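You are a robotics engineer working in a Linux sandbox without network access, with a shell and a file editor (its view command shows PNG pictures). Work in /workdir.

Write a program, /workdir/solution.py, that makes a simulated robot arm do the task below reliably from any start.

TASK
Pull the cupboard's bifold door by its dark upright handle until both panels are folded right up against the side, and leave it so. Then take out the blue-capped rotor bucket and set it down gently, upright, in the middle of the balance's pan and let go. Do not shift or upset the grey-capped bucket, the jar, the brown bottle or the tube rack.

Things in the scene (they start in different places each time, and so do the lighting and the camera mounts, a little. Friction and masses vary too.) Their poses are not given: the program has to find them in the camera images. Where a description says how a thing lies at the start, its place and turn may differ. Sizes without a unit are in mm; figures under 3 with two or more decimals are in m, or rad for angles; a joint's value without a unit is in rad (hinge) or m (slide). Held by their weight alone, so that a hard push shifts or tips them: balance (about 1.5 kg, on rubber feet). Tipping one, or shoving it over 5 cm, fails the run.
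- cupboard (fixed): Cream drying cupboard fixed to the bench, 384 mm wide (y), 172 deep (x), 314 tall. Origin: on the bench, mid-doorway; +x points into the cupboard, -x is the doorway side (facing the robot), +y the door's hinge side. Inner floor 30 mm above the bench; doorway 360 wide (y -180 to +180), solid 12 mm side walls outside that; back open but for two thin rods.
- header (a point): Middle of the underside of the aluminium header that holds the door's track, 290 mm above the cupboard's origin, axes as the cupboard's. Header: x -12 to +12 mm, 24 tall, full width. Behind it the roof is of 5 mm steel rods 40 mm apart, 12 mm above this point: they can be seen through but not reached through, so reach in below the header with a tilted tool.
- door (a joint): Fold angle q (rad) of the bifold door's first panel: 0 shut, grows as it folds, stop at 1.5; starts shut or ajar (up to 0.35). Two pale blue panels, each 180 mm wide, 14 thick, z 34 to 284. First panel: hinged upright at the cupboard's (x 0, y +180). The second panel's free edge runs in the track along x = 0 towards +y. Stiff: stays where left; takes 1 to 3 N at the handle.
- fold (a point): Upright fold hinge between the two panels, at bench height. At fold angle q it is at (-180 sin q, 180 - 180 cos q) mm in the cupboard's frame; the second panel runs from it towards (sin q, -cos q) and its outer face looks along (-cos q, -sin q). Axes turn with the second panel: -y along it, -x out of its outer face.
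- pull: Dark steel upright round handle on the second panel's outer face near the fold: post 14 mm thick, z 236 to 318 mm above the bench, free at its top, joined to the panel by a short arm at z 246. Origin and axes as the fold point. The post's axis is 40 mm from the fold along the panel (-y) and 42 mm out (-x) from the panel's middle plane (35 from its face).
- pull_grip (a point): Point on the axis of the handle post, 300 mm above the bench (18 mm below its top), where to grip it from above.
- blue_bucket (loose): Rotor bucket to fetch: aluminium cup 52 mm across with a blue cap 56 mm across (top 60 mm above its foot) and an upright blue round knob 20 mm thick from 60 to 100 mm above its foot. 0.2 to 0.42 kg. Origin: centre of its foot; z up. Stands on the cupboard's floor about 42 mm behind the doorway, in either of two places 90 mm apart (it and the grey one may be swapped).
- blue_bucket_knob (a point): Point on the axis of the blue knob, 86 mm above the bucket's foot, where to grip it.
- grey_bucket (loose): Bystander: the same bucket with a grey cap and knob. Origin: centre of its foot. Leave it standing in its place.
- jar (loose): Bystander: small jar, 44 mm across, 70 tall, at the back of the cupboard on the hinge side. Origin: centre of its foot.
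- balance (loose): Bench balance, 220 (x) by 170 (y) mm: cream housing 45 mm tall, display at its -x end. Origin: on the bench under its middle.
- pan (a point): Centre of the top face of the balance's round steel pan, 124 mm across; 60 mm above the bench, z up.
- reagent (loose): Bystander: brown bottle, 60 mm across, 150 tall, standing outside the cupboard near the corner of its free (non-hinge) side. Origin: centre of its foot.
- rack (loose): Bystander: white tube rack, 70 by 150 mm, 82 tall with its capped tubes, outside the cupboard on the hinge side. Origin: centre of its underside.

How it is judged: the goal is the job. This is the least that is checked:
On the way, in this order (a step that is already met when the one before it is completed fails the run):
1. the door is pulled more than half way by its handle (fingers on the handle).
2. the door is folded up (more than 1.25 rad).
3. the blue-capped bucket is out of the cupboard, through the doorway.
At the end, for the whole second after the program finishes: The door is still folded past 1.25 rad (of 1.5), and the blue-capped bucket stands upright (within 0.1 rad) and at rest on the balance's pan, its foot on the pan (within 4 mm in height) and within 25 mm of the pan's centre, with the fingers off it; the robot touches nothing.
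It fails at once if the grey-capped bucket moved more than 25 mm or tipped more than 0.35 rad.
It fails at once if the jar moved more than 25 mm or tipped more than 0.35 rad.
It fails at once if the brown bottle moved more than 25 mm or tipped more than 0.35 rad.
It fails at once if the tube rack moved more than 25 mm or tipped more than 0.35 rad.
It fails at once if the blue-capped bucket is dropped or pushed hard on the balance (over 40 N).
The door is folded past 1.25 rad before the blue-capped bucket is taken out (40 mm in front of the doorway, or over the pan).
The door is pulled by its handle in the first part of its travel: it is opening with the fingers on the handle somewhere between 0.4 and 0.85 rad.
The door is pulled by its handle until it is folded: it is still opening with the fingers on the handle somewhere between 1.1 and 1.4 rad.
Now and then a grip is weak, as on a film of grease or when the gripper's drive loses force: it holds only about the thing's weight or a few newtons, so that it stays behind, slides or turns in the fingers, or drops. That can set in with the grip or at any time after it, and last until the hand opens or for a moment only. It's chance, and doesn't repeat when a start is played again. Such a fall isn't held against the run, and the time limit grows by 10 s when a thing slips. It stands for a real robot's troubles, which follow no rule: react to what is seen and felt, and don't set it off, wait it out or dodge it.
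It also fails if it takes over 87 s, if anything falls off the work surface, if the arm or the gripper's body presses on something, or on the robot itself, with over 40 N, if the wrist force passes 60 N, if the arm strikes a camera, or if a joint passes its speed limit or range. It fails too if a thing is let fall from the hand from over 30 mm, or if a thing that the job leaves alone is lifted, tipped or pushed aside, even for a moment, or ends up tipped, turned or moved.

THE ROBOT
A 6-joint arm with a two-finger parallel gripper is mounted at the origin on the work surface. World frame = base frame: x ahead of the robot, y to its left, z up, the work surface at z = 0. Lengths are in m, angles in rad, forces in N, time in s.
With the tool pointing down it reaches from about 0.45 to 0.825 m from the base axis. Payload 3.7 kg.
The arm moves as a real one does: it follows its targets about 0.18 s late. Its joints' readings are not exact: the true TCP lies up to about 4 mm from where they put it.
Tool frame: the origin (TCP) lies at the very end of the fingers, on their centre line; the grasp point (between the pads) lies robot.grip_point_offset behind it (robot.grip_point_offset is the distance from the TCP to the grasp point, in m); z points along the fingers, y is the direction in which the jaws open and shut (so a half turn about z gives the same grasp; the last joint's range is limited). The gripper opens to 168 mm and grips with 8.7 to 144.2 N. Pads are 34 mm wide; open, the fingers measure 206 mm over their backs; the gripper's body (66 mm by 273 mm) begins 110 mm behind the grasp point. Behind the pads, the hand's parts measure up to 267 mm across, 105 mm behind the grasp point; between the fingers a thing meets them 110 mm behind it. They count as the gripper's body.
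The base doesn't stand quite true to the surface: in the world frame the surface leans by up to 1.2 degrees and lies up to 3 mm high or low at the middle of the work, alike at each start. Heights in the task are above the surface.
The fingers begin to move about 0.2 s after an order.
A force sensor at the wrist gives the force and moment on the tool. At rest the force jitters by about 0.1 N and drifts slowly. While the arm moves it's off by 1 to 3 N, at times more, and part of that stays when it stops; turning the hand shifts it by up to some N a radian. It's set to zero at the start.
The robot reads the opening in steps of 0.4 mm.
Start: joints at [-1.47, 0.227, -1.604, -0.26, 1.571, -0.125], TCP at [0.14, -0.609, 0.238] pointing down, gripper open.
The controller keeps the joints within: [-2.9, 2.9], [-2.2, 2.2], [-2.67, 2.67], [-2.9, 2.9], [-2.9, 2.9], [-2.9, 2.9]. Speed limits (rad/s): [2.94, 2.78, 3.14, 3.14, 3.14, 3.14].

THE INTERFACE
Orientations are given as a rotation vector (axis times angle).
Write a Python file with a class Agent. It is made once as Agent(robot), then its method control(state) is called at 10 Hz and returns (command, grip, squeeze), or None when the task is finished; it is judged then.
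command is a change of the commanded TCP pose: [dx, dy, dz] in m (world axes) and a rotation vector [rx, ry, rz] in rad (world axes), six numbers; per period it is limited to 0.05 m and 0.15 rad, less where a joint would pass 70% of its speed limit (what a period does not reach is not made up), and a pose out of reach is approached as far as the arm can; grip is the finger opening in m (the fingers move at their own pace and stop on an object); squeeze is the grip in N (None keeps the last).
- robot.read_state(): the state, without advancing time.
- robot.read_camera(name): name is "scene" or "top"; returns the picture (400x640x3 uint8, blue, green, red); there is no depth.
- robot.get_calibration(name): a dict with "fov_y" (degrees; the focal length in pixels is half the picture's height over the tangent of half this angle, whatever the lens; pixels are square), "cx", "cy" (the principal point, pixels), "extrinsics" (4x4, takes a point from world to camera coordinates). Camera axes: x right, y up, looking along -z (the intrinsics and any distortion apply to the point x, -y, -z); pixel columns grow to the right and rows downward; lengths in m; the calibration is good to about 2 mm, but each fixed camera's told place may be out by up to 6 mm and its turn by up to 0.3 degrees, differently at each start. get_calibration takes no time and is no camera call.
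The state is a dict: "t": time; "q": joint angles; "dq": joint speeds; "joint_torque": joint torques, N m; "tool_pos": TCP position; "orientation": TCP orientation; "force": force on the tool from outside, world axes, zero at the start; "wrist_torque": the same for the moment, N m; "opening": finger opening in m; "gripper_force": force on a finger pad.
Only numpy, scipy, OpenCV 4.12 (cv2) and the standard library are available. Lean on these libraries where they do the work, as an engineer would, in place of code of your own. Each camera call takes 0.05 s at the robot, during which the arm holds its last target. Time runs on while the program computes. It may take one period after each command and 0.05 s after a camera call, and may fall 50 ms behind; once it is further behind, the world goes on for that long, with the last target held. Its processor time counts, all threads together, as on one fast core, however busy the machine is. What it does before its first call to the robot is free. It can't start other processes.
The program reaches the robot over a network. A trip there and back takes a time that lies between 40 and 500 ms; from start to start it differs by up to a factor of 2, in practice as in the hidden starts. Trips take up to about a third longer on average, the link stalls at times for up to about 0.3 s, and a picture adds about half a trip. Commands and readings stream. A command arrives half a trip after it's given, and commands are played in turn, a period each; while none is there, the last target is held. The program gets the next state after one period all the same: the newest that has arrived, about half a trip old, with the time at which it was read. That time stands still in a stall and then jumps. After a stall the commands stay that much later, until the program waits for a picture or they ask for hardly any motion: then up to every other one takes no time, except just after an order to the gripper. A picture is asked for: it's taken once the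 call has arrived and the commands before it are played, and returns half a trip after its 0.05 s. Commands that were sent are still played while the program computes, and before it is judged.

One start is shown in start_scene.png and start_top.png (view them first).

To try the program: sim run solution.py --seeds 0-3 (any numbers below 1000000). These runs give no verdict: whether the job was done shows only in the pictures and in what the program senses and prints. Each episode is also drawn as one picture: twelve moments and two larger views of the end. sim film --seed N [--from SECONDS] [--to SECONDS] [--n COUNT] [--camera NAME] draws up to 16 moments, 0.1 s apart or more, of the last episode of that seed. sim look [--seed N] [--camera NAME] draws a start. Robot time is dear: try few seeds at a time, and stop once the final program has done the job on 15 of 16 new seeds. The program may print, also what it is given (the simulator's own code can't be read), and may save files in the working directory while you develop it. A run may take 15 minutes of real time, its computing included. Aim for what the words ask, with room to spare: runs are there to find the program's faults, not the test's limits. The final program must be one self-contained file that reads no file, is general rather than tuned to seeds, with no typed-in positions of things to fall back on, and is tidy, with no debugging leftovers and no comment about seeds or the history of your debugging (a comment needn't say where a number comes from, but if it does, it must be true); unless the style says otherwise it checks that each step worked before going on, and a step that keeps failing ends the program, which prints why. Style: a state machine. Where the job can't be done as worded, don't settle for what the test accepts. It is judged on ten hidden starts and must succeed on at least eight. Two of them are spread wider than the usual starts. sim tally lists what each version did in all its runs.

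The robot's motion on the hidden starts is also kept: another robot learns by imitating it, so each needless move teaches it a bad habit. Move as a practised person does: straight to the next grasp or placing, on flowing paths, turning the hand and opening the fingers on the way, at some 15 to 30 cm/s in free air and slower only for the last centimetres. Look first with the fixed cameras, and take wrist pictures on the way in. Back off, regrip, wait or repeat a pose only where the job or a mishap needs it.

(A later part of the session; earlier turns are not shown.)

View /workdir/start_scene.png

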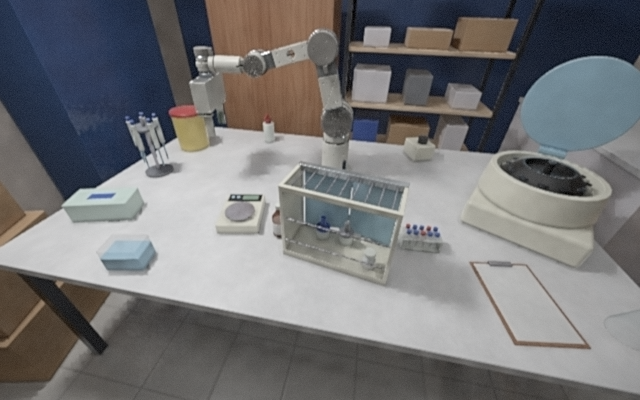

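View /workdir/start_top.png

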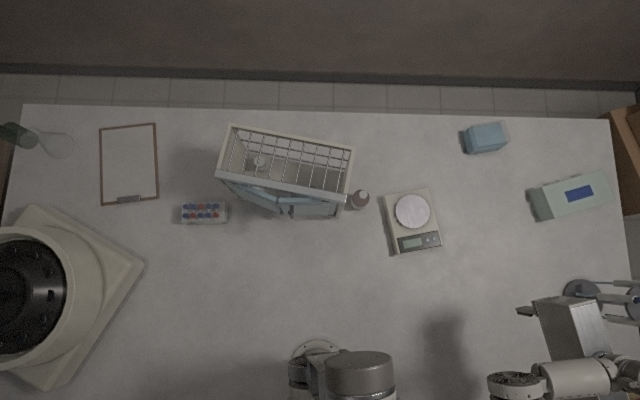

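```bash
cd /workdir; cat > part3.py <<'EOF'

# ------------------------------------------------------------------------------- state machine

class Job:
    """A planning generator that is advanced a slice at a time."""

    def __init__(self, steps):
        self.steps, self.done, self.value = steps, False, None

    def advance(self):
        try:
            if not self.done:
                next(self.steps)
        except StopIteration as stop:
            self.done, self.value = True, stop.value

    def result(self):
        while not self.done:
            self.advance()
        return self.value


class Agent:
    def __init__(self, robot):
        self.robot = robot
        self.sensed = robot.read_state()
        self.place = np.array(self.sensed["tool_pos"])
        self.turn = Rotation.from_rotvec(self.sensed["orientation"])
        self.opening, self.squeeze = self.sensed["opening"], 15
        self.site = self.cameras = self.pose = self.fetch = None
        self.machine = self.run()

    def control(self, state):
        self.sensed = state
        return next(self.machine, None)

    def run(self):
        state = self.survey
        try:
            while state is not None:
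                print(f"{self.sensed['t']:5.1f} s  {state.__name__}")
                state = yield from state()
        except Failure as reason:
            print(f"Giving up: {reason}.")

    def tick(self, pose=None):
        if pose is not None:
            self.pose = pose
        axes = self.site.axes @ hand_axes(self.pose)
        place = self.site.axes @ self.pose[:3] + self.site.origin + self.robot.grip_point_offset * axes[:, 2]
        turn = Rotation.from_matrix(axes)
        command = np.r_[place - self.place, (turn * self.turn.inv()).as_rotvec()]
        self.place, self.turn = place, turn
        yield command, self.opening, self.squeeze
        if self.fetch is not None:
            self.fetch.advance()

    def force(self):
        return self.sensed["force"] @ self.site.axes

    def measured_pose(self):
        axes = Rotation.from_rotvec(self.sensed["orientation"]).as_matrix()
        place = self.site.from_world(self.sensed["tool_pos"] - self.robot.grip_point_offset * axes[:, 2])
        axes = self.site.axes.T @ axes
        return np.r_[place, np.arctan2(axes[0, 1], -axes[1, 1]), np.arctan2(axes[2, 0], -axes[2, 2])]

    def survey(self):
        views = []
        for name in ("top", "scene"):
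            image = self.robot.read_camera(name)
            views.append(View(Camera.from_calibration(self.robot.get_calibration(name), len(image)), image))
        axes, origin, self.cameras = find_cupboard(views)
        views = [View(camera, view.image) for camera, view in zip(self.cameras, views)]
        site = self.site = Site(axes, origin)
        site.fold = find_fold(views, [])
        site.pan, yaw = find_balance(views[0])
        site.balance = balance_housing(site.pan, yaw)
        site.bottle = find_bottle(views[0], site.balance)
        bucket = find_bucket(views, CARCASS + BACK_RODS + door_panels(site.fold), site.pan, np.array([BUCKET_DEPTH, 0, 0]), 0.17, False)
        site.bucket = Bucket(np.array([(bucket.foot[0] + BUCKET_DEPTH) / 2, bucket.foot[1], FLOOR]), UP)
        site.grey = np.array([BUCKET_DEPTH, bucket.foot[1] + (0.09 if bucket.foot[1] < -0.03 else -0.09), FLOOR])
        self.pose = self.measured_pose()
        print(origin, site.fold, bucket.foot, site.pan)
        return self.door
        yield

    def door(self):
        site = self.site
        fold = site.fold
        goal = np.r_[handle_place(fold)[:2], POST_GRIP, 0, 0]
        goal[0] = min(goal[0], -0.045)
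        path = Job(Planner(site, site.obstacles(fold), OPEN).path([self.pose, goal + [-0.03, -0.1, 0.06, 0, 0], goal + [0, 0, 0.05, 0, 0], goal], lead_out=-UP)).result()
        folds = np.linspace(fold, 1.49, 60)
        arc = goal + np.pad(handle_place(folds) - handle_place(fold), ((0, 0), (0, 2)))
        site.fold = 1.49
        self.fetch = Job(plan_fetch(site, arc[-1]))
        self.opening = OPEN
        for pose in timed(site, path, 0.29):
            yield from self.tick(pose)
        self.opening, self.squeeze = 0, 14
        for _ in range(12):
            yield from self.tick()
        for pose in timed(site, arc, 0.15):
            yield from self.tick(pose)
        for _ in range(4):
            yield from self.tick()
        self.opening = OPEN
        for _ in range(4):
            yield from self.tick()
        return self.bucket

    def bucket(self):
        site = self.site
        reach, carry = self.fetch.result()
        for pose in timed(site, reach, 0.25):
            yield from self.tick(pose)
        self.opening, self.squeeze = 0, 40
        for _ in range(10):
            yield from self.tick()
        for pose in timed(site, carry, 0.22, 0.15):
            yield from self.tick(pose)
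        self.squeeze = 12
        for _ in range(4):
            yield from self.tick()
        base = self.force()[2]
        for _ in range(30):
            yield from self.tick(self.pose - [0, 0, 0.0005, 0, 0])
            if self.force()[2] - base > 3:
                break
        for _ in range(4):
            yield from self.tick()
        self.opening = OPEN
        for _ in range(5):
            yield from self.tick()
        for pose in timed(site, np.linspace(self.pose, self.pose + [0, 0, 0.06, 0, -0.3], 40), 0.2):
            yield from self.tick(pose)
        for _ in range(3):
            yield from self.tick()
EOF
cat > wrap.py <<'EOF'

import pickle as _pk, time as _tm, os as _os
_Base = Agent
class _Rb:
    def __init__(s, r, pics): s.r=r; s.pics=pics; s.grip_point_offset=r.grip_point_offset; s.t=0
    def read_state(s): return s.r.read_state()
    def get_calibration(s,n): return s.r.get_calibration(n)
    def read_camera(s,n):
        im=s.r.read_camera(n); s.pics.append((s.t,n,im,s.r.get_calibration(n))); return im
class Agent(_Base):
    def __init__(s, robot):
        s._pics=[]; s._log=[]; super().__init__(_Rb(robot,s._pics))
        s._name='logs/%d.pkl'%(int(abs(robot.get_calibration('top')['extrinsics'][0][3])*1e7)%100000); print(s._name); s._dump=False
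    def control(s, st):
        s.robot.t=st['t']; t=_tm.process_time()
        try: out=super().control(st)
        except Exception: s._save(); raise
        if s.site is not None and s.pose is not None:
            s._log.append(dict(st,cpu=_tm.process_time()-t,pose=s.pose.copy(),meas=s.measured_pose(),F=s.force(),grip=s.opening,sq=s.squeeze,origin=s.site.origin.copy(),axes=s.site.axes))
        if out is None or np.linalg.norm(st['force'])>25: s._save()
        return out
    def _save(s): _pk.dump((s._log,s._pics),open(s._name,'wb'))
EOF
cat > show.py <<'EOF'
import pickle,sys,numpy as np
from scipy.spatial.transform import Rotation as R
log,pics=pickle.load(open('logs/%s.pkl'%sys.argv[1],'rb')); a,b=float(sys.argv[2]),float(sys.argv[3]); step=int(sys.argv[4]) if len(sys.argv)>4 else 1
for l in log[::step]:
    if a<=l['t']<=b:
        M=R.from_rotvec(l['orientation']).inv().apply(l['wrist_torque']); sh=(l['origin']-log[0]['origin'])@l['axes']*1000
        print('%5.2f cmd %6.1f %6.1f %5.1f %4.0f %3.0f | meas %6.1f %6.1f %5.1f %4.0f %3.0f | F %5.1f %5.1f %5.1f | M %5.2f %5.2f %5.2f | g %2.0f/%2.0f op %4.1f gf %4.1f | sh %4.1f %4.1f cpu %.2f'%(l['t'],*(l['pose']*[1e3,1e3,1e3,57.3,57.3]),*(l['meas']*[1e3,1e3,1e3,57.3,57.3]),*l['F'],*M,l['grip']*1e3,l['sq'],l['opening']*1e3,l['gripper_force'],*sh[:2],l['cpu']))
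EOF
mkdir -p logs; cat > mk.sh <<'EOF'
cat part1.py part2.py part3.py > solution.py; cat solution.py wrap.py > dev.py
EOF
sh mk.sh; sim run dev.py --seeds 0-1
```

```text
seed 0: ran (22.06 s, 1.01 s of it while the program computed)
  peaks (forces smoothed over 0.04 s; joint_speed as a share of its limit): {'wrist_N': 12.99, 'joint_speed': 0.49}
  printed:
    logs/69550.pkl
      0.0 s  survey
    [0.53695446 0.10022297 0.00230697] 0.24824324324324326 [ 0.04012597 -0.07618624  0.03      ] [-0.02346412 -0.49687147  0.06      ]
      0.0 s  door
      9.1 s  bucket
seed 1: ran (22.97 s, 1.04 s of it while the program computed)
  peaks (forces smoothed over 0.04 s; joint_speed as a share of its limit): {'wrist_N': 19.8, 'joint_speed': 0.49}
  printed:
    logs/11880.pkl
      0.0 s  survey
    [ 0.64443343  0.18500743 -0.00083149] 0.07608108108108108 [0.0320137  0.01810713 0.03      ] [-0.31726382 -0.62849986  0.06      ]
      0.0 s  door
      9.6 s  bucket
seed 0 drawn, picture: /workdir/pics/film_20_0.png
seed 1 drawn, picture: /workdir/pics/film_20_1.png
2 run
```

View /workdir/pics/film_20_0.png

```bash
cd /workdir; python3 show.py 69550 4.2 23
```

```bash
cd /workdir; python3 show.py 11880 4.8 10;python3 show.py 11880 12.2 14.4;python3 show.py 11880 16.5 23
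```

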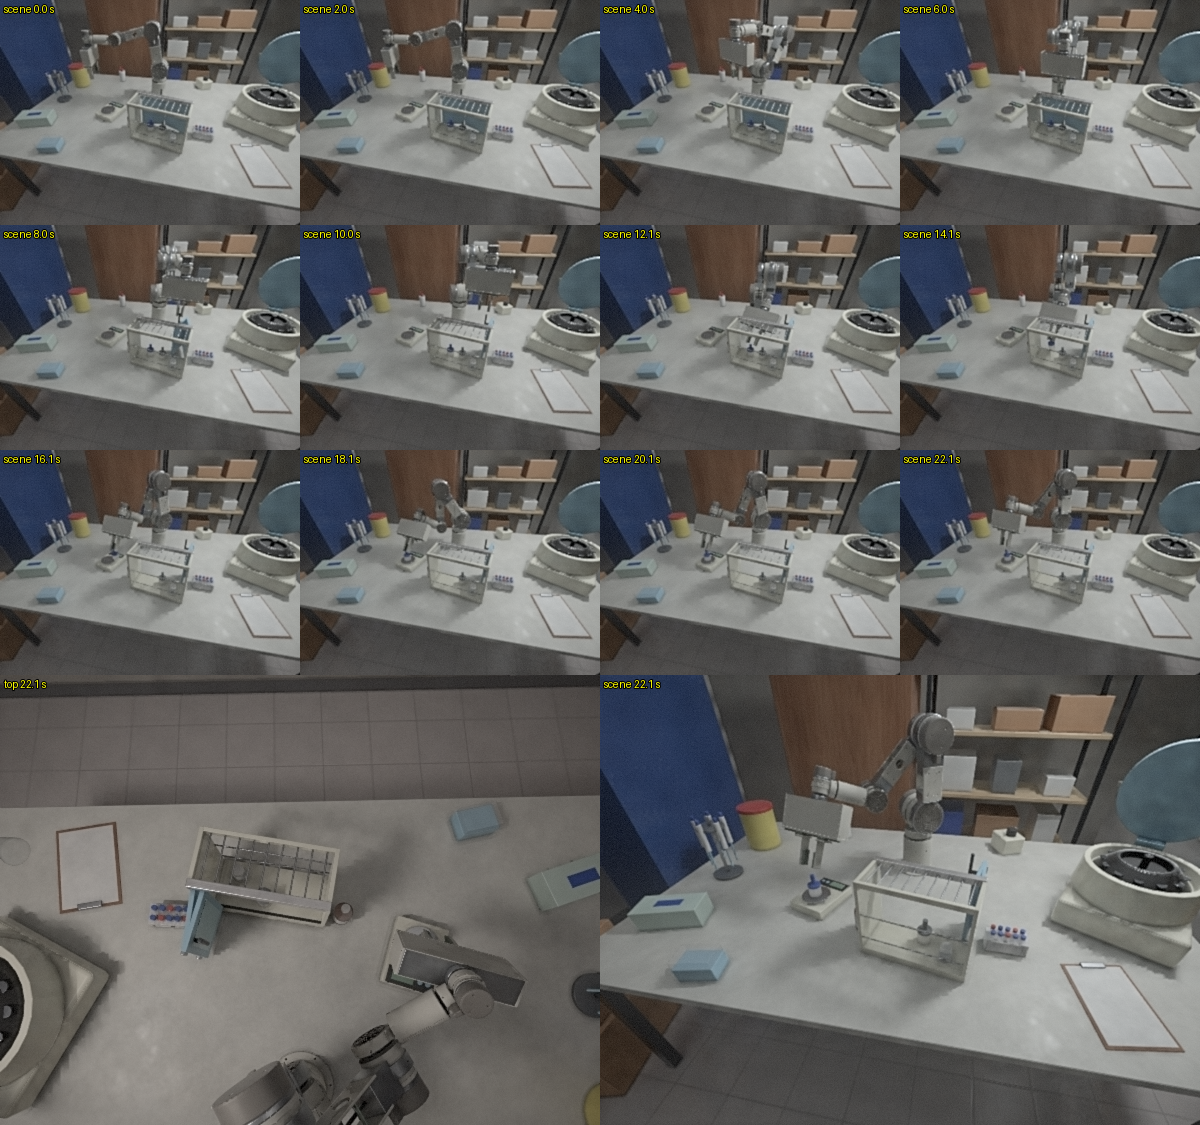

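```text
 4.28 cmd  -89.8  -84.9 368.7   -6   0 | meas -114.7 -185.6 363.1  -15   1 | F  -1.5  -1.1   1.2 | M -0.07 -0.07 -0.02 | g 46/15 op 46.0 gf  0.0 | sh  0.0  0.0 cpu 0.00
 4.38 cmd  -85.4  -68.5 366.0   -4   0 | meas -108.8 -159.3 366.2  -12   0 | F  -3.8   0.5   0.0 | M -0.04 -0.10 -0.01 | g 46/15 op 46.0 gf  0.0 | sh  0.0  0.0 cpu 0.00
 4.47 cmd  -81.7  -55.6 360.8   -3   0 | meas -103.3 -136.4 368.4  -10   0 | F  -2.4   0.7  -1.0 | M -0.02 -0.08 -0.01 | g 46/15 op 46.0 gf  0.0 | sh  0.0  0.0 cpu 0.00
 4.58 cmd  -78.8  -47.5 353.2   -1   0 | meas  -97.3 -111.6 369.6   -8   0 | F  -2.1  -0.2  -0.6 | M -0.01 -0.07 -0.02 | g 46/15 op 46.0 gf  0.0 | sh  0.0  0.0 cpu 0.00
 4.67 cmd  -76.6  -44.1 341.8   -1   0 | meas  -92.2  -91.5 369.2   -6   0 | F  -1.9  -1.8   0.3 | M -0.00 -0.08 -0.02 | g 46/15 op 46.0 gf  0.0 | sh  0.0  0.0 cpu 0.00
 4.78 cmd  -75.5  -43.7 328.6   -0   0 | meas  -87.8  -74.4 366.7   -4   0 | F  -2.7  -1.7   0.8 | M -0.01 -0.07 -0.01 | g 46/15 op 46.0 gf  0.0 | sh  0.0  0.0 cpu 0.00
 4.88 cmd  -75.2  -43.6 318.3   -0   0 | meas  -83.8  -60.8 362.5   -3   0 | F  -2.2  -0.9   0.3 | M  0.04 -0.10 -0.02 | g 46/15 op 46.0 gf  0.0 | sh  0.0  0.0 cpu 0.00
 4.97 cmd  -75.1  -43.6 311.0   -0   0 | meas  -79.9  -51.6 355.9   -2   0 | F  -1.8  -0.9   0.9 | M  0.03 -0.07 -0.02 | g 46/15 op 46.0 gf  0.0 | sh  0.0  0.0 cpu 0.00
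 5.08 cmd  -75.1  -43.6 306.9   -0   0 | meas  -77.5  -46.9 345.0   -1   0 | F  -2.0  -1.6  -0.8 | M -0.02 -0.06 -0.03 | g 46/15 op 46.0 gf  0.0 | sh  0.0  0.0 cpu 0.00
 5.17 cmd  -75.1  -43.6 305.0    0   0 | meas  -76.3  -45.2 333.3   -0   0 | F  -2.4  -2.8  -0.9 | M -0.06 -0.08 -0.02 | g 46/15 op 46.0 gf  0.0 | sh  0.0  0.0 cpu 0.00
 5.28 cmd  -75.1  -43.6 305.0    0   0 | meas  -75.8  -44.7 323.1   -0   0 | F  -2.3  -2.0  -0.9 | M -0.08 -0.09 -0.02 | g  0/14 op 46.0 gf  0.0 | sh  0.0  0.0 cpu 0.00
 5.38 cmd  -75.1  -43.6 305.0    0   0 | meas  -75.5  -44.6 315.4   -0   0 | F  -2.6  -1.0  -0.4 | M -0.08 -0.09 -0.00 | g  0/14 op 46.0 gf  0.0 | sh  0.0  0.0 cpu 0.00
 5.47 cmd  -75.1  -43.6 305.0    0   0 | meas  -75.2  -44.5 310.7   -0   0 | F  -2.8  -1.4  -0.4 | M -0.08 -0.08 -0.03 | g  0/14 op 46.0 gf  0.0 | sh  0.0  0.0 cpu 0.00
 5.57 cmd  -75.1  -43.6 305.0    0   0 | meas  -75.1  -44.3 307.8   -0   0 | F  -2.6  -1.7  -0.3 | M -0.09 -0.10 -0.02 | g  0/14 op 46.0 gf  0.0 | sh  0.0  0.0 cpu 0.00
 5.67 cmd  -75.1  -43.6 305.0    0   0 | meas  -74.9  -44.2 306.8   -0   0 | F  -2.1  -1.4  -0.0 | M -0.09 -0.09 -0.01 | g  0/14 op 43.4 gf  0.0 | sh  0.0  0.0 cpu 0.00
 5.78 cmd  -75.1  -43.6 305.0    0   0 | meas  -74.8  -44.1 306.5   -0   0 | F  -2.2  -1.5   0.1 | M -0.09 -0.08 -0.02 | g  0/14 op 30.3 gf  0.0 | sh  0.0  0.0 cpu 0.00
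 5.88 cmd  -75.1  -43.6 305.0    0   0 | meas  -74.9  -44.1 306.3   -0   0 | F  -2.2  -1.4  -0.0 | M -0.09 -0.08 -0.01 | g  0/14 op 15.0 gf  0.0 | sh  0.0  0.0 cpu 0.00
 5.97 cmd  -75.1  -43.6 305.0    0   0 | meas  -74.9  -43.9 306.3   -0   0 | F  -3.0  -2.7   1.9 | M -0.43 -0.28 -0.02 | g  0/14 op 13.8 gf 13.9 | sh  0.0  0.0 cpu 0.00
 6.08 cmd  -75.1  -43.6 305.0    0   0 | meas  -74.9  -43.9 306.3   -0   0 | F  -3.5  -3.0   2.9 | M -0.49 -0.42 -0.02 | g  0/14 op 13.8 gf 14.0 | sh  0.0  0.0 cpu 0.00
 6.17 cmd  -75.1  -43.6 305.0    0   0 | meas  -74.8  -43.9 306.3   -0   0 | F  -4.0  -3.0   3.7 | M -0.52 -0.52 -0.02 | g  0/14 op 13.8 gf 14.0 | sh  0.0  0.0 cpu 0.00
 6.28 cmd  -75.1  -43.6 305.0    0   0 | meas  -74.8  -43.9 306.2   -0   0 | F  -4.0  -3.0   4.5 | M -0.52 -0.58 -0.01 | g  0/14 op 13.8 gf 14.0 | sh  0.0  0.0 cpu 0.00
 6.37 cmd  -75.1  -43.6 305.0    0   0 | meas  -74.8  -43.9 306.2   -0   0 | F  -4.1  -3.0   5.0 | M -0.50 -0.60 -0.02 | g  0/14 op 13.8 gf 14.0 | sh  0.0  0.0 cpu 0.00
 6.47 cmd  -77.6  -43.3 305.0    0   0 | meas  -74.8  -43.9 306.2   -0   0 | F  -4.3  -2.5   5.4 | M -0.45 -0.63 -0.01 | g  0/14 op 13.8 gf 14.0 | sh  0.0  0.0 cpu 0.00
 6.58 cmd  -84.8  -41.8 305.0    0   0 | meas  -74.8  -43.9 306.2   -0   0 | F  -4.2  -2.8   5.1 | M -0.45 -0.64 -0.02 | g  0/14 op 13.8 gf 14.0 | sh  0.0  0.0 cpu 0.00
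 6.67 cmd  -96.2  -37.6 305.0    0   0 | meas  -74.8  -43.9 306.2   -0   0 | F  -4.2  -2.7   5.3 | M -0.45 -0.63 -0.02 | g  0/14 op 13.8 gf 14.0 | sh  0.0  0.0 cpu 0.00
 6.78 cmd -108.2  -30.1 305.0    0   0 | meas  -74.9  -43.9 306.2    0   0 | F   0.2  -3.0   8.4 | M -0.42  0.47 -0.03 | g  0/14 op 13.8 gf 14.0 | sh  0.0  0.0 cpu 0.00
 6.88 cmd -118.4  -20.3 305.0    0   0 | meas  -76.8  -43.6 306.2    0   0 | F   2.2  -2.6   9.7 | M -0.39  0.90 -0.18 | g  0/14 op 13.8 gf 14.0 | sh  0.0  0.0 cpu 0.00
 6.97 cmd -126.7   -8.8 305.0    0   0 | meas  -82.1  -42.3 306.2    0   0 | F   2.7  -3.5   9.3 | M -0.47  1.11 -0.20 | g  0/14 op 13.8 gf 14.0 | sh  0.0  0.0 cpu 0.00
 7.08 cmd -133.1    3.8 305.0    0   0 | meas  -92.5  -38.5 306.2   -0   0 | F   2.4  -4.0   6.0 | M -0.65  1.08 -0.20 | g  0/14 op 13.8 gf 14.0 | sh  0.0  0.0 cpu 0.00
 7.17 cmd -138.1   17.1 305.0    0   0 | meas -103.6  -32.1 306.3   -0   0 | F   0.5  -4.5   2.0 | M -0.93  0.85 -0.20 | g  0/14 op 13.8 gf 14.0 | sh  0.0  0.0 cpu 0.00
 7.28 cmd -141.7   30.8 305.0    0   0 | meas -114.0  -23.1 306.3   -0   0 | F   0.6  -5.6  -0.6 | M -1.00  0.74 -0.23 | g  0/14 op 13.8 gf 14.0 | sh  0.0  0.0 cpu 0.00
 7.38 cmd -144.1   44.8 305.0    0   0 | meas -122.9  -12.0 306.2    0   0 | F   0.7  -4.3   0.2 | M -0.89  0.64 -0.20 | g  0/14 op 13.8 gf 14.0 | sh  0.0  0.0 cpu 0.00
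 7.47 cmd -145.5   58.9 305.0    0   0 | meas -129.4   -0.7 306.2    0   0 | F  -0.1  -3.5   1.3 | M -0.81  0.67 -0.21 | g  0/14 op 13.8 gf 14.0 | sh  0.0  0.0 cpu 0.00
 7.58 cmd -146.1   73.0 305.0    0   0 | meas -135.7   13.2 306.2    0   0 | F   2.9  -2.8   3.3 | M -0.51  1.25 -0.19 | g  0/14 op 13.8 gf 14.0 | sh  0.0  0.0 cpu 0.00
 7.66 cmd -146.0   87.0 305.0    0   0 | meas -139.3   24.4 306.1    0   0 | F   0.2  -4.4   5.4 | M -0.71  0.74 -0.20 | g  0/14 op 13.8 gf 14.0 | sh  0.0  0.0 cpu 0.00
 7.77 cmd -145.3   99.0 305.0    0   0 | meas -142.6   39.3 306.0    0   0 | F  -0.2  -3.5   5.9 | M -0.76  0.67 -0.21 | g  0/14 op 13.8 gf 14.0 | sh  0.0  0.0 cpu 0.00
 7.88 cmd -144.4  108.3 305.0    0   0 | meas -144.6   54.4 305.9    0   0 | F   0.3  -3.0   6.4 | M -0.75  0.65 -0.20 | g  0/14 op 13.8 gf 14.0 | sh  0.0  0.0 cpu 0.00
 7.97 cmd -143.7  114.9 305.0    0   0 | meas -145.6   68.5 305.9    0   0 | F  -0.3  -4.3   5.5 | M -0.76  0.68 -0.20 | g  0/14 op 13.8 gf 14.0 | sh  0.0  0.0 cpu 0.00
 8.07 cmd -143.3  117.9 305.0    0   0 | meas -145.7   82.2 305.8    0   0 | F   0.3  -2.4   6.2 | M -0.69  0.69 -0.21 | g  0/14 op 13.8 gf 14.0 | sh  0.0  0.0 cpu 0.00
 8.18 cmd -142.9  120.4 305.0    0   0 | meas -145.3   94.4 305.7    0   0 | F  -0.1  -2.8   7.9 | M -0.64  0.78 -0.20 | g  0/14 op 13.8 gf 14.0 | sh  0.0  0.0 cpu 0.00
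 8.28 cmd -142.9  120.4 305.0    0   0 | meas -144.6  104.4 305.6    0   0 | F   1.4  -3.0   8.7 | M -0.61  0.87 -0.20 | g  0/14 op 13.8 gf 14.0 | sh  0.0  0.0 cpu 0.00
 8.37 cmd -142.9  120.4 305.0    0   0 | meas -144.0  111.1 305.5    0   0 | F   1.3  -4.0   9.2 | M -0.59  0.94 -0.19 | g  0/14 op 13.8 gf 14.0 | sh  0.0  0.0 cpu 0.00
 8.47 cmd -142.9  120.4 305.0    0   0 | meas -143.5  115.7 305.5    0   0 | F   0.8  -3.6   8.7 | M -0.60  0.84 -0.19 | g  0/14 op 13.8 gf 14.0 | sh  0.0  0.0 cpu 0.00
 8.57 cmd -142.9  120.4 305.0    0   0 | meas -143.2  118.5 305.5    0   0 | F   0.6  -3.3   8.4 | M -0.57  0.71 -0.21 | g  0/14 op 13.8 gf 14.0 | sh  0.0  0.0 cpu 0.00
 8.68 cmd -142.9  120.4 305.0    0   0 | meas -143.1  119.5 305.5    0   0 | F   0.6  -3.8   7.4 | M -0.62  0.75 -0.20 | g 46/14 op 13.8 gf 14.0 | sh  0.0  0.0 cpu 0.00
 8.77 cmd -142.9  120.4 305.0    0   0 | meas -143.1  119.7 305.5    0   0 | F   1.2  -3.8   6.5 | M -0.67  0.86 -0.20 | g 46/14 op 13.8 gf 14.0 | sh  0.0  0.0 cpu 0.00
 8.87 cmd -142.9  120.4 305.0    0   0 | meas -143.1  119.7 305.5    0   0 | F   0.6  -3.7   6.2 | M -0.67  0.76 -0.20 | g 46/14 op 13.8 gf 14.0 | sh  0.0  0.0 cpu 0.00
 8.97 cmd -142.9  120.4 305.0    0   0 | meas -143.1  119.7 305.5    0   0 | F   0.6  -3.9   6.3 | M -0.68  0.76 -0.21 | g 46/14 op 13.8 gf 14.0 | sh  0.0  0.0 cpu 0.00
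 9.07 cmd -142.9  120.4 307.7   -0   0 | meas -143.3  119.9 305.3    0   0 | F  -2.8  -2.0  -1.7 | M -0.11 -0.11 -0.02 | g 46/14 op 15.3 gf  0.0 | sh  0.0  0.0 cpu 0.00
 9.18 cmd -142.8  120.5 315.8   -0   0 | meas -143.5  120.3 305.2    0   0 | F  -2.5  -1.5  -0.1 | M -0.10 -0.09 -0.02 | g 46/14 op 29.5 gf  0.0 | sh  0.0  0.0 cpu 0.00
 9.28 cmd -142.5  120.4 329.2   -0   0 | meas -143.5  120.3 305.1    0   0 | F  -2.5  -1.3   0.1 | M -0.09 -0.08 -0.01 | g 46/14 op 42.6 gf  0.0 | sh  0.0  0.0 cpu 0.00
 9.37 cmd -141.8  118.3 342.9   -0   0 | meas -143.6  120.2 305.4    0  -0 | F  -2.1  -1.3  -0.7 | M -0.09 -0.08 -0.02 | g 46/14 op 45.6 gf  0.0 | sh  0.0  0.0 cpu 0.00
 9.45 cmd -140.8  112.1 352.4   -0   0 | meas -143.7  120.2 307.3    0  -0 | F  -2.5  -1.4  -0.8 | M -0.10 -0.09 -0.02 | g 46/14 op 46.0 gf  0.0 | sh  0.0  0.0 cpu 0.00
 9.57 cmd -139.2  101.2 357.8   -0   1 | meas -143.5  120.3 314.7    0  -0 | F  -2.1  -1.6  -1.4 | M -0.10 -0.10 -0.02 | g 46/14 op 46.0 gf  0.0 | sh  0.0  0.0 cpu 0.00
 9.68 cmd -136.6   85.1 358.3   -0   1 | meas -142.7  120.2 327.4   -0   0 | F  -1.5  -1.7   0.6 | M -0.05 -0.08 -0.02 | g 46/14 op 46.0 gf  0.0 | sh  0.0  0.0 cpu 0.00
 9.78 cmd -132.8   65.9 352.5   -0   2 | meas -141.8  118.3 339.8   -0   0 | F  -2.3  -0.5   0.3 | M -0.02 -0.09 -0.01 | g 46/14 op 46.0 gf  0.0 | sh  0.0  0.0 cpu 0.00
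 9.88 cmd -127.4   45.5 340.5   -1   3 | meas -140.7  112.7 349.4    0   1 | F  -2.9  -0.2   0.8 | M  0.02 -0.11 -0.00 | g 46/14 op 46.0 gf  0.0 | sh  0.0  0.0 cpu 0.00
 9.97 cmd -121.3   27.1 325.9   -1   5 | meas -138.8  102.4 355.7   -0   1 | F  -4.2   0.2   0.6 | M  0.03 -0.14 -0.02 | g 46/14 op 46.0 gf  0.0 | sh  0.0  0.0 cpu 0.00
10.07 cmd -114.2   10.5 309.9   -2   6 | meas -136.3   88.8 357.6   -0   1 | F  -2.5   0.3   0.1 | M -0.02 -0.17 -0.02 | g 46/14 op 46.0 gf  0.0 | sh  0.0  0.0 cpu 0.00
10.18 cmd -106.1   -4.4 293.0   -2   8 | meas -132.3   69.2 353.4   -0   2 | F  -3.1  -0.1   1.2 | M -0.07 -0.20 -0.01 | g 46/14 op 46.0 gf  0.0 | sh  0.0  0.0 cpu 0.00
10.28 cmd  -97.1  -17.7 275.7   -3  10 | meas -127.2   49.9 344.2   -1   3 | F  -3.6  -2.5   0.8 | M -0.12 -0.25 -0.02 | g 46/14 op 46.0 gf  0.0 | sh  0.0  0.0 cpu 0.00
10.38 cmd  -87.3  -29.3 258.0   -3  12 | meas -121.1   31.4 331.3   -1   5 | F  -2.3  -2.1  -0.5 | M -0.13 -0.30 -0.02 | g 46/14 op 46.0 gf  0.0 | sh  0.0  0.0 cpu 0.00
10.47 cmd  -77.4  -38.3 241.6   -4  15 | meas -114.1   14.4 316.2   -2   6 | F  -1.7  -1.2   0.7 | M -0.13 -0.37 -0.03 | g 46/14 op 46.0 gf  0.0 | sh  0.0  0.0 cpu 0.00
10.57 cmd  -68.3  -44.8 227.2   -4  17 | meas -106.7    0.4 301.3   -2   8 | F  -2.0  -2.5   0.3 | M -0.14 -0.43 -0.00 | g 46/14 op 46.0 gf  0.0 | sh  0.0  0.0 cpu 0.00
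10.67 cmd  -59.8  -49.6 214.7   -4  19 | meas  -97.7  -13.4 284.4   -3  10 | F  -0.9  -2.3   1.8 | M -0.13 -0.53 -0.03 | g 46/14 op 46.0 gf  0.0 | sh  0.0  0.0 cpu 0.00
10.77 cmd  -51.7  -53.4 203.6   -5  21 | meas  -87.9  -25.4 267.7   -3  12 | F  -3.1  -2.9   0.2 | M -0.15 -0.64 -0.03 | g 46/14 op 46.0 gf  0.0 | sh  0.0  0.0 cpu 0.00
10.87 cmd  -44.0  -56.4 193.6   -5  23 | meas  -78.0  -35.3 251.5   -4  14 | F  -3.2  -3.3  -0.8 | M -0.16 -0.75 -0.02 | g 46/14 op 46.0 gf  0.0 | sh  0.0  0.0 cpu 0.00
10.97 cmd  -36.4  -58.9 184.4   -6  25 | meas  -68.0  -43.3 235.1   -4  17 | F  -1.8  -2.2  -0.8 | M -0.15 -0.86 -0.03 | g 46/14 op 46.0 gf  0.0 | sh  0.0  0.0 cpu 0.00
11.07 cmd  -28.8  -61.2 175.7   -6  27 | meas  -59.4  -48.8 221.8   -4  19 | F  -2.2  -1.4  -2.3 | M -0.13 -0.98 -0.03 | g 46/14 op 46.0 gf  0.0 | sh  0.0  0.0 cpu 0.00
11.17 cmd  -21.1  -63.4 167.4   -6  29 | meas  -52.0  -52.7 211.1   -5  21 | F  -3.6  -1.1  -1.6 | M -0.13 -1.06 -0.03 | g 46/14 op 46.0 gf  0.0 | sh  0.0  0.0 cpu 0.00
11.27 cmd  -12.9  -65.5 159.2   -7  31 | meas  -44.1  -56.1 200.6   -5  23 | F  -2.7  -1.4  -0.4 | M -0.10 -1.16 -0.03 | g 46/14 op 46.0 gf  0.0 | sh  0.0  0.0 cpu 0.00
11.36 cmd   -3.7  -67.8 150.8   -8  33 | meas  -37.1  -58.7 191.9   -5  25 | F  -2.2  -2.1  -0.9 | M -0.10 -1.22 -0.03 | g 46/14 op 46.0 gf  0.0 | sh  0.0  0.0 cpu 0.00
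11.47 cmd    6.8  -70.2 142.3   -9  36 | meas  -28.8  -61.4 182.3   -6  27 | F  -2.2  -1.7  -2.6 | M -0.09 -1.33 -0.03 | g 46/14 op 46.0 gf  0.0 | sh  0.0  0.0 cpu 0.00
11.57 cmd   17.3  -72.1 134.7  -10  38 | meas  -20.3  -64.1 173.2   -6  29 | F  -1.8  -1.1  -0.8 | M -0.09 -1.39 -0.03 | g 46/14 op 46.0 gf  0.0 | sh  0.0  0.0 cpu 0.00
11.68 cmd   26.1  -73.3 128.9  -11  40 | meas  -12.5  -67.0 164.4   -7  31 | F  -2.1  -2.4  -0.4 | M -0.12 -1.51 -0.04 | g 46/14 op 46.0 gf  0.0 | sh  0.0  0.0 cpu 0.00
11.77 cmd   32.7  -74.4 124.6  -12  42 | meas   -4.3  -69.3 156.6   -8  33 | F  -2.1  -2.0  -1.0 | M -0.09 -1.56 -0.05 | g 46/14 op 46.0 gf  0.0 | sh  0.0  0.0 cpu 0.00
11.88 cmd   37.4  -75.4 121.5  -13  43 | meas    6.3  -72.0 146.7   -9  35 | F  -2.2  -2.5  -1.4 | M -0.09 -1.62 -0.03 | g 46/14 op 46.0 gf  0.0 | sh  0.0  0.0 cpu 0.00
11.97 cmd   40.1  -76.0 119.6  -13  43 | meas   15.5  -74.1 137.1  -10  37 | F  -1.0  -2.1  -2.3 | M -0.09 -1.76 -0.04 | g 46/14 op 46.0 gf  0.0 | sh  0.0  0.0 cpu 0.00
12.07 cmd   41.1  -76.2 119.0  -14  44 | meas   23.6  -75.6 129.7  -11  39 | F  -1.1  -0.6  -2.4 | M -0.07 -1.84 -0.04 | g 46/14 op 46.0 gf  0.0 | sh  0.0  0.0 cpu 0.00
12.17 cmd   41.1  -76.2 119.0  -14  44 | meas   29.8  -76.5 125.3  -12  41 | F  -1.5  -1.3  -3.1 | M -0.07 -1.90 -0.05 | g  0/40 op 46.0 gf  0.0 | sh  0.0  0.0 cpu 0.00
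12.28 cmd   41.1  -76.2 119.0  -14  44 | meas   35.3  -77.3 122.0  -13  42 | F  -2.0  -0.1  -2.1 | M -0.05 -1.91 -0.04 | g  0/40 op 46.0 gf  0.0 | sh  0.0  0.0 cpu 0.00
12.37 cmd   41.1  -76.2 119.0  -14  44 | meas   38.3  -77.8 120.3  -13  43 | F  -1.3  -0.7  -2.3 | M -0.07 -1.94 -0.04 | g  0/40 op 46.0 gf  0.0 | sh  0.0  0.0 cpu 0.00
12.47 cmd   41.1  -76.2 119.0  -14  44 | meas   40.3  -77.7 120.2  -14  43 | F  -1.5  -0.7  -1.5 | M -0.05 -1.95 -0.04 | g  0/40 op 46.0 gf  0.0 | sh  0.0  0.0 cpu 0.00
12.56 cmd   41.1  -76.2 119.0  -14  44 | meas   41.0  -77.4 120.8  -14  44 | F  -1.3  -0.4  -1.6 | M -0.07 -1.96 -0.05 | g  0/40 op 44.9 gf  0.0 | sh  0.0  0.0 cpu 0.00
12.68 cmd   41.1  -76.2 119.0  -14  44 | meas   41.5  -77.0 121.4  -14  44 | F  -1.3  -1.0  -1.6 | M -0.08 -1.95 -0.05 | g  0/40 op 30.3 gf  0.0 | sh  0.0  0.0 cpu 0.00
12.78 cmd   41.1  -76.2 119.0  -14  44 | meas   41.5  -76.9 121.3  -14  44 | F  -1.6  -0.1   0.6 | M  0.03 -1.59 -0.08 | g  0/40 op 19.1 gf 40.0 | sh  0.0  0.0 cpu 0.00
12.88 cmd   41.1  -76.2 119.0  -14  44 | meas   41.6  -76.8 121.2  -14  44 | F  -1.4   0.1   3.3 | M  0.06 -1.09 -0.10 | g  0/40 op 19.1 gf 40.0 | sh  0.0  0.0 cpu 0.00
12.97 cmd   41.1  -76.2 119.0  -14  44 | meas   41.6  -76.7 121.2  -14  44 | F  -1.4   0.0   4.9 | M  0.06 -0.83 -0.11 | g  0/40 op 19.1 gf 40.0 | sh  0.0  0.0 cpu 0.00
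13.07 cmd   41.1  -76.2 119.0  -14  44 | meas   41.6  -76.7 121.2  -14  44 | F  -1.4  -0.1   4.7 | M  0.06 -0.84 -0.11 | g  0/40 op 19.1 gf 40.0 | sh  0.0  0.0 cpu 0.00
13.17 cmd   40.9  -76.2 121.7  -14  44 | meas   41.6  -76.7 121.2  -14  44 | F  -1.5   0.1   5.0 | M  0.06 -0.85 -0.11 | g  0/40 op 19.1 gf 40.0 | sh  0.0  0.0 cpu 0.00
13.27 cmd   38.1  -76.8 128.1  -13  44 | meas   41.6  -76.7 121.2  -14  44 | F  -1.4  -0.0   4.9 | M  0.07 -0.84 -0.11 | g  0/40 op 19.1 gf 40.0 | sh  0.0  0.0 cpu 0.00
13.38 cmd   30.4  -78.3 135.1  -12  43 | meas   41.6  -76.7 121.2  -14  44 | F  -1.3  -0.0   4.8 | M  0.07 -0.85 -0.11 | g  0/40 op 19.1 gf 40.0 | sh  0.0  0.0 cpu 0.00
13.47 cmd   20.5  -80.6 140.9  -10  41 | meas   41.6  -76.7 121.2  -14  44 | F  -1.4  -0.6   0.9 | M -0.05 -1.54 -0.10 | g  0/40 op 19.1 gf 40.0 | sh  0.0  0.0 cpu 0.00
13.57 cmd   10.4  -83.5 143.7   -9  38 | meas   40.3  -76.4 121.8  -13  44 | F  -0.6  -0.9  -6.9 | M -0.04 -2.74 -0.03 | g  0/40 op 19.1 gf 40.0 | sh  0.0  0.0 cpu 0.00
13.66 cmd    2.4  -86.8 145.3   -8  34 | meas   37.6  -76.1 125.4  -13  43 | F  -0.7  -0.5  -5.9 | M  0.04 -2.62 -0.04 | g  0/40 op 19.1 gf 40.0 | sh  0.0  0.0 cpu 0.00
13.78 cmd   -4.5  -90.4 146.4   -7  31 | meas   30.3  -77.6 131.6  -12  42 | F  -1.4  -0.9  -4.2 | M -0.01 -2.54 -0.04 | g  0/40 op 19.1 gf 40.0 | sh  0.0  0.0 cpu 0.00
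13.88 cmd  -11.2  -95.0 147.7   -6  28 | meas   21.8  -80.1 135.7  -10  40 | F  -2.6  -0.5  -5.8 | M -0.02 -2.53 -0.04 | g  0/40 op 19.1 gf 40.0 | sh  0.0  0.0 cpu 0.00
13.97 cmd  -18.6 -101.1 149.1   -6  25 | meas   13.3  -83.4 139.9   -9  38 | F  -3.3  -1.3  -2.6 | M -0.08 -2.36 -0.04 | g  0/40 op 19.1 gf 40.0 | sh  0.0  0.0 cpu 0.00
14.07 cmd  -27.2 -109.9 151.0   -6  23 | meas    5.9  -86.9 144.0   -8  35 | F  -1.5  -0.5  -3.3 | M -0.09 -2.16 -0.04 | g  0/40 op 19.1 gf 40.0 | sh  0.0  0.0 cpu 0.00
14.17 cmd  -36.9 -123.4 153.3   -6  20 | meas   -0.3  -90.2 146.9   -7  32 | F  -1.9  -0.5  -3.3 | M -0.06 -1.96 -0.03 | g  0/40 op 19.1 gf 40.0 | sh  0.0  0.0 cpu 0.00
14.27 cmd  -45.3 -141.7 155.6   -6  18 | meas   -7.3  -94.5 149.0   -7  29 | F  -1.6  -2.0  -4.8 | M -0.03 -1.82 -0.04 | g  0/40 op 19.1 gf 40.0 | sh  0.0  0.0 cpu 0.00
14.38 cmd  -50.9 -162.0 157.5   -6  17 | meas  -15.5 -100.8 150.6   -6  26 | F  -1.2  -1.6  -3.9 | M  0.02 -1.64 -0.03 | g  0/40 op 19.1 gf 40.0 | sh  0.0  0.0 cpu 0.00
14.47 cmd  -54.0 -183.2 159.1   -6  16 | meas  -24.0 -109.3 152.3   -6  24 | F  -1.6   0.1  -4.3 | M  0.08 -1.49 -0.03 | g  0/40 op 19.1 gf 40.0 | sh  0.0  0.0 cpu 0.00
14.57 cmd  -54.5 -204.7 160.4   -6  16 | meas  -32.9 -121.8 154.9   -6  21 | F  -1.6  -0.3  -3.9 | M  0.10 -1.34 -0.02 | g  0/40 op 19.1 gf 40.0 | sh  0.0  0.0 cpu 0.00
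14.68 cmd  -52.9 -226.2 161.5   -6  17 | meas  -40.8 -138.5 158.3   -6  19 | F  -2.2  -0.3  -4.2 | M  0.03 -1.24 -0.02 | g  0/40 op 19.1 gf 40.0 | sh  0.0  0.0 cpu 0.00
14.77 cmd  -49.9 -247.3 162.5   -6  17 | meas  -46.3 -156.2 160.8   -6  18 | F  -2.3   0.2  -1.9 | M -0.00 -1.16 -0.02 | g  0/40 op 19.1 gf 40.0 | sh  0.0  0.0 cpu 0.00
14.88 cmd  -46.1 -268.2 163.4   -5  18 | meas  -50.5 -178.6 162.6   -6  17 | F  -2.0  -2.1  -5.1 | M -0.05 -1.11 -0.03 | g  0/40 op 19.1 gf 40.0 | sh  0.0  0.0 cpu 0.00
14.97 cmd  -42.1 -288.9 164.5   -5  20 | meas  -51.9 -199.8 163.7   -6  17 | F  -3.2  -0.5  -4.2 | M -0.08 -1.11 -0.02 | g  0/40 op 19.1 gf 40.0 | sh  0.0  0.0 cpu 0.00
15.07 cmd  -38.3 -309.4 165.8   -5  21 | meas  -51.6 -221.0 164.3   -6  17 | F  -3.1  -0.6  -3.6 | M -0.10 -1.15 -0.02 | g  0/40 op 19.1 gf 40.0 | sh  0.0  0.0 cpu 0.00
15.17 cmd  -34.7 -329.6 167.3   -5  23 | meas  -49.6 -240.3 165.1   -6  18 | F  -3.5   0.0  -3.7 | M -0.08 -1.10 -0.02 | g  0/40 op 19.1 gf 40.0 | sh  0.0  0.0 cpu 0.00
15.28 cmd  -31.5 -349.7 169.1   -5  25 | meas  -46.3 -262.9 165.7   -6  19 | F  -1.7  -1.0  -4.7 | M -0.08 -1.16 -0.03 | g  0/40 op 19.1 gf 40.0 | sh  0.0  0.0 cpu 0.00
15.38 cmd  -28.9 -369.5 171.2   -5  28 | meas  -42.7 -283.5 166.4   -5  20 | F  -1.0  -2.1  -3.8 | M -0.09 -1.23 -0.03 | g  0/40 op 19.1 gf 40.0 | sh  0.0  0.0 cpu 0.00
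15.47 cmd  -27.1 -388.5 173.6   -5  30 | meas  -39.3 -302.2 167.4   -5  21 | F  -2.1  -1.1  -4.5 | M -0.07 -1.33 -0.02 | g  0/40 op 19.1 gf 40.0 | sh  0.0  0.0 cpu 0.00
15.57 cmd  -25.9 -406.0 176.2   -5  32 | meas  -35.6 -322.5 168.8   -5  23 | F  -0.9  -1.7  -4.3 | M -0.08 -1.41 -0.03 | g  0/40 op 19.1 gf 40.0 | sh  0.0  0.0 cpu 0.00
15.67 cmd  -25.0 -422.2 178.8   -5  34 | meas  -32.3 -342.6 170.5   -5  25 | F  -0.1  -1.0  -5.0 | M -0.09 -1.54 -0.03 | g  0/40 op 19.1 gf 40.0 | sh  0.0  0.0 cpu 0.00
15.77 cmd  -24.5 -437.1 181.4   -5  36 | meas  -29.7 -362.4 172.3   -5  27 | F  -1.2  -1.4  -4.5 | M -0.08 -1.66 -0.02 | g  0/40 op 19.1 gf 40.0 | sh  0.0  0.0 cpu 0.00
15.87 cmd  -24.0 -450.8 183.7   -5  38 | meas  -28.1 -381.3 173.8   -5  29 | F  -1.0  -0.2  -5.6 | M -0.10 -1.83 -0.02 | g  0/40 op 19.1 gf 40.0 | sh  0.0  0.0 cpu 0.00
15.97 cmd  -23.8 -463.3 185.1   -5  40 | meas  -26.9 -399.2 175.6   -5  31 | F  -1.8  -0.7  -5.7 | M -0.11 -1.95 -0.03 | g  0/40 op 19.1 gf 40.0 | sh  0.0  0.0 cpu 0.00
16.07 cmd  -23.6 -474.7 185.2   -5  41 | meas  -26.0 -417.3 178.1   -5  34 | F  -0.8  -1.6  -4.4 | M -0.14 -2.08 -0.03 | g  0/40 op 19.1 gf 40.0 | sh  0.0  0.0 cpu 0.00
16.18 cmd  -23.5 -484.5 183.4   -5  42 | meas  -25.5 -432.6 180.5   -5  36 | F  -1.9  -1.6  -4.7 | M -0.13 -2.20 -0.03 | g  0/40 op 19.1 gf 40.0 | sh  0.0  0.0 cpu 0.00
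16.27 cmd  -23.5 -492.1 178.9   -5  43 | meas  -25.0 -445.6 182.7   -5  37 | F  -1.0  -2.0  -5.1 | M -0.12 -2.27 -0.02 | g  0/40 op 19.1 gf 40.0 | sh  0.0  0.0 cpu 0.00
16.38 cmd  -23.5 -495.6 172.0   -5  43 | meas  -24.6 -459.7 184.8   -5  39 | F  -2.0  -2.5  -4.8 | M -0.11 -2.34 -0.04 | g  0/40 op 19.1 gf 40.0 | sh  0.0  0.0 cpu 0.00
16.40 cmd  -23.5 -496.6 165.6   -5  44 | meas  -24.5 -462.8 185.1   -5  40 | F  -2.8  -2.6  -4.2 | M -0.13 -2.38 -0.04 | g  0/40 op 19.1 gf 40.0 | sh  0.0  0.0 cpu 0.00
16.57 cmd  -23.5 -496.8 160.5   -5  44 | meas  -24.2 -481.7 184.3   -5  42 | F  -2.0  -2.1  -4.3 | M -0.17 -2.42 -0.04 | g  0/40 op 19.1 gf 40.0 | sh  0.0  0.0 cpu 0.00
16.68 cmd  -23.5 -496.9 157.0   -5  44 | meas  -24.6 -489.3 180.4   -5  43 | F  -2.2  -1.5  -4.6 | M -0.19 -2.59 -0.03 | g  0/40 op 19.1 gf 40.0 | sh  0.0  0.0 cpu 0.00
16.77 cmd  -23.5 -496.9 155.1   -5  44 | meas  -24.5 -493.8 175.6   -5  43 | F  -2.0  -1.8  -4.4 | M -0.17 -2.53 -0.04 | g  0/40 op 19.1 gf 40.0 | sh  0.0  0.0 cpu 0.00
16.88 cmd  -23.5 -496.9 154.0   -5  44 | meas  -24.5 -495.9 169.3   -5  43 | F  -1.0  -1.8  -4.7 | M -0.14 -2.61 -0.03 | g  0/40 op 19.1 gf 40.0 | sh  0.0  0.0 cpu 0.00
16.98 cmd  -23.5 -496.9 154.0   -5  44 | meas  -24.5 -496.6 163.4   -5  43 | F  -2.2  -1.5  -5.5 | M -0.10 -2.70 -0.04 | g  0/12 op 19.1 gf 40.0 | sh  0.0  0.0 cpu 0.00
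17.07 cmd  -23.5 -496.9 154.0   -5  44 | meas  -24.0 -496.8 159.6   -5  44 | F  -1.1  -1.1  -4.6 | M -0.06 -2.63 -0.03 | g  0/12 op 19.1 gf 40.0 | sh  0.0  0.0 cpu 0.00
17.16 cmd  -23.5 -496.9 154.0   -5  44 | meas  -23.7 -496.9 157.5   -5  44 | F  -1.8  -0.9  -5.0 | M -0.08 -2.64 -0.04 | g  0/12 op 19.1 gf 40.0 | sh  0.0  0.0 cpu 0.00
17.27 cmd  -23.5 -496.9 154.0   -5  44 | meas  -23.4 -497.1 156.1   -5  44 | F  -1.5  -1.5  -5.3 | M -0.08 -2.63 -0.04 | g  0/12 op 19.4 gf 12.0 | sh  0.0  0.0 cpu 0.00
17.38 cmd  -23.5 -496.9 153.5   -5  44 | meas  -23.3 -497.2 155.6   -5  44 | F  -1.4  -1.6  -5.4 | M -0.09 -2.63 -0.04 | g  0/12 op 19.4 gf 12.0 | sh  0.0  0.0 cpu 0.00
17.48 cmd  -23.5 -496.9 153.0   -5  44 | meas  -23.3 -497.4 155.6   -5  44 | F  -1.5  -1.5  -5.2 | M -0.10 -2.61 -0.04 | g  0/12 op 19.4 gf 12.0 | sh  0.0  0.0 cpu 0.00
17.57 cmd  -23.5 -496.9 152.5   -5  44 | meas  -23.3 -497.4 155.6   -5  44 | F  -1.7  -1.8  -5.4 | M -0.10 -2.63 -0.04 | g  0/12 op 19.4 gf 12.0 | sh  0.0  0.0 cpu 0.00
17.67 cmd  -23.5 -496.9 152.0   -5  44 | meas  -23.3 -497.4 155.4   -5  44 | F  -1.9  -1.9  -5.3 | M -0.10 -2.63 -0.04 | g  0/12 op 19.4 gf 12.0 | sh  0.0  0.0 cpu 0.00
17.77 cmd  -23.5 -496.9 151.5   -5  44 | meas  -23.3 -497.4 154.9   -5  44 | F  -1.8  -1.3  -5.3 | M -0.08 -2.63 -0.04 | g  0/12 op 19.4 gf 12.0 | sh  0.0  0.0 cpu 0.00
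17.88 cmd  -23.5 -496.9 151.0   -5  44 | meas  -23.3 -497.4 154.3   -5  44 | F  -1.7  -1.0  -5.5 | M -0.08 -2.64 -0.05 | g  0/12 op 19.4 gf 12.0 | sh  0.0  0.0 cpu 0.00
17.98 cmd  -23.5 -496.9 150.5   -5  44 | meas  -23.4 -497.3 153.6   -5  44 | F  -1.7  -1.1  -4.7 | M -0.08 -2.61 -0.04 | g  0/12 op 19.4 gf 12.0 | sh  0.0  0.0 cpu 0.00
18.07 cmd  -23.5 -496.9 150.0   -5  44 | meas  -23.4 -497.3 153.1   -5  44 | F  -1.3  -0.9  -4.7 | M -0.06 -2.61 -0.03 | g  0/12 op 19.4 gf 12.0 | sh  0.0  0.0 cpu 0.00
18.18 cmd  -23.5 -496.9 149.5   -5  44 | meas  -23.3 -497.3 152.6   -5  44 | F  -1.2  -1.1  -5.2 | M -0.07 -2.61 -0.04 | g  0/12 op 19.4 gf 12.0 | sh  0.0  0.0 cpu 0.00
18.27 cmd  -23.5 -496.9 149.0   -5  44 | meas  -23.2 -497.3 152.4   -5  44 | F  -2.1  -1.3  -2.6 | M -0.07 -2.27 -0.02 | g  0/12 op 19.4 gf 12.0 | sh  0.0  0.0 cpu 0.00
18.38 cmd  -23.5 -496.9 149.0   -5  44 | meas  -23.0 -497.3 152.4   -5  44 | F  -2.8  -1.2   1.2 | M -0.07 -1.77 -0.04 | g  0/12 op 19.4 gf 12.0 | sh  0.0  0.0 cpu 0.00
18.47 cmd  -23.5 -496.9 149.0   -5  44 | meas  -22.8 -497.3 152.3   -5  44 | F  -3.3  -1.3   4.7 | M -0.05 -1.21 -0.02 | g  0/12 op 19.4 gf 12.0 | sh  0.0  0.0 cpu 0.00
18.57 cmd  -23.5 -496.9 149.0   -5  44 | meas  -22.6 -497.4 152.3   -5  44 | F  -4.1  -0.9   8.0 | M -0.02 -0.78 -0.03 | g  0/12 op 19.4 gf 12.0 | sh  0.0  0.0 cpu 0.00
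18.68 cmd  -23.5 -496.9 149.0   -5  44 | meas  -22.4 -497.4 152.3   -5  44 | F  -4.6  -0.7  10.4 | M -0.01 -0.39 -0.03 | g  0/12 op 19.4 gf 12.0 | sh  0.0  0.0 cpu 0.00
18.77 cmd  -23.5 -496.9 149.0   -5  44 | meas  -22.3 -497.4 152.3   -5  44 | F  -5.1  -0.8  11.0 | M  0.02 -0.29 -0.02 | g 46/12 op 19.4 gf 12.0 | sh  0.0  0.0 cpu 0.00
18.88 cmd  -23.5 -496.9 149.0   -5  44 | meas  -22.3 -497.4 152.3   -5  44 | F  -5.0  -0.7  10.8 | M  0.04 -0.34 -0.01 | g 46/12 op 19.4 gf 12.0 | sh  0.0  0.0 cpu 0.00
18.97 cmd  -23.5 -496.9 149.0   -5  44 | meas  -22.3 -497.4 152.3   -5  44 | F  -5.1  -0.6  10.7 | M  0.04 -0.37 -0.01 | g 46/12 op 19.4 gf 12.0 | sh  0.0  0.0 cpu 0.00
19.07 cmd  -23.5 -496.9 149.0   -5  44 | meas  -22.3 -497.4 152.3   -5  44 | F  -4.9  -0.7  10.6 | M  0.04 -0.36 -0.01 | g 46/12 op 19.4 gf 12.0 | sh  0.0  0.0 cpu 0.00
19.18 cmd  -23.5 -496.9 149.0   -5  44 | meas  -22.3 -497.4 152.1   -5  44 | F  -1.8  -1.0  -1.5 | M -0.05 -1.97 -0.03 | g 46/12 op 20.2 gf  0.0 | sh  0.0  0.0 cpu 0.00
19.26 cmd  -23.5 -496.9 150.9   -5  43 | meas  -22.8 -497.6 151.2   -5  44 | F  -1.9  -1.1  -1.8 | M -0.07 -1.99 -0.03 | g 46/12 op 29.2 gf  0.0 | sh  0.0  0.0 cpu 0.00
19.38 cmd  -23.5 -496.9 156.5   -5  41 | meas  -23.0 -497.6 150.5   -5  44 | F  -2.0  -1.5  -2.1 | M -0.08 -1.99 -0.04 | g 46/12 op 43.4 gf  0.0 | sh  0.0  0.0 cpu 0.00
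19.48 cmd  -23.5 -496.9 165.2   -5  39 | meas  -23.0 -497.6 150.4   -5  44 | F  -1.7  -1.3  -1.9 | M -0.07 -1.97 -0.04 | g 46/12 op 45.6 gf  0.0 | sh  0.0  0.0 cpu 0.00
19.56 cmd  -23.5 -496.9 174.3   -5  36 | meas  -23.3 -497.6 149.6   -5  44 | F  -1.0  -1.0  -1.4 | M -0.04 -1.93 -0.04 | g 46/12 op 46.0 gf  0.0 | sh  0.0  0.0 cpu 0.00
19.67 cmd  -23.5 -496.9 183.5   -5  34 | meas  -24.4 -497.5 147.8   -5  43 | F  -2.3  -0.7  -2.9 | M -0.08 -2.06 -0.04 | g 46/12 op 46.0 gf  0.0 | sh  0.0  0.0 cpu 0.00
19.77 cmd  -23.5 -496.9 192.6   -5  31 | meas  -24.9 -497.5 149.3   -5  42 | F  -1.7  -1.8  -2.5 | M -0.14 -1.98 -0.04 | g 46/12 op 46.0 gf  0.0 | sh  0.0  0.0 cpu 0.00
19.88 cmd  -23.5 -496.9 199.8   -5  29 | meas  -24.9 -497.4 156.2   -5  40 | F  -3.0  -2.2  -3.8 | M -0.09 -1.94 -0.04 | g 46/12 op 46.0 gf  0.0 | sh  0.0  0.0 cpu 0.00
19.98 cmd  -23.5 -496.9 204.9   -5  28 | meas  -23.9 -498.0 167.3   -5  37 | F  -1.4  -2.2  -1.4 | M -0.10 -1.73 -0.03 | g 46/12 op 46.0 gf  0.0 | sh  0.0  0.0 cpu 0.00
20.07 cmd  -23.5 -496.9 207.7   -5  27 | meas  -23.2 -498.4 177.5   -5  35 | F  -1.1  -1.2  -2.3 | M -0.07 -1.62 -0.04 | g 46/12 op 46.0 gf  0.0 | sh  0.0  0.0 cpu 0.00
20.18 cmd  -23.5 -496.9 209.0   -5  26 | meas  -22.7 -498.5 188.6   -5  33 | F  -1.5  -2.0  -0.1 | M -0.08 -1.50 -0.03 | g 46/12 op 46.0 gf  0.0 | sh  0.0  0.0 cpu 0.00
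20.27 cmd  -23.5 -496.9 209.0   -5  26 | meas  -22.5 -498.3 197.1   -5  31 | F  -1.2  -2.2  -0.2 | M -0.08 -1.39 -0.03 | g 46/12 op 46.0 gf  0.0 | sh  0.0  0.0 cpu 0.00
20.38 cmd  -23.5 -496.9 209.0   -5  26 | meas  -22.5 -497.9 204.2   -5  29 | F  -1.0  -1.4  -0.4 | M -0.06 -1.31 -0.03 | g 46/12 op 46.0 gf  0.0 | sh  0.0  0.0 cpu 0.00
20.47 cmd  -23.5 -496.9 209.0   -5  26 | meas  -22.8 -497.5 207.7   -5  28 | F  -1.6  -1.3  -0.5 | M -0.07 -1.27 -0.02 | g 46/12 op 46.0 gf  0.0 | sh  0.0  0.0 cpu 0.00
20.57 cmd  -23.5 -496.9 209.0   -5  26 | meas  -23.2 -497.2 209.5   -5  27 | F  -1.5  -1.1  -0.6 | M -0.05 -1.26 -0.03 | g 46/12 op 46.0 gf  0.0 | sh  0.0  0.0 cpu 0.00
```

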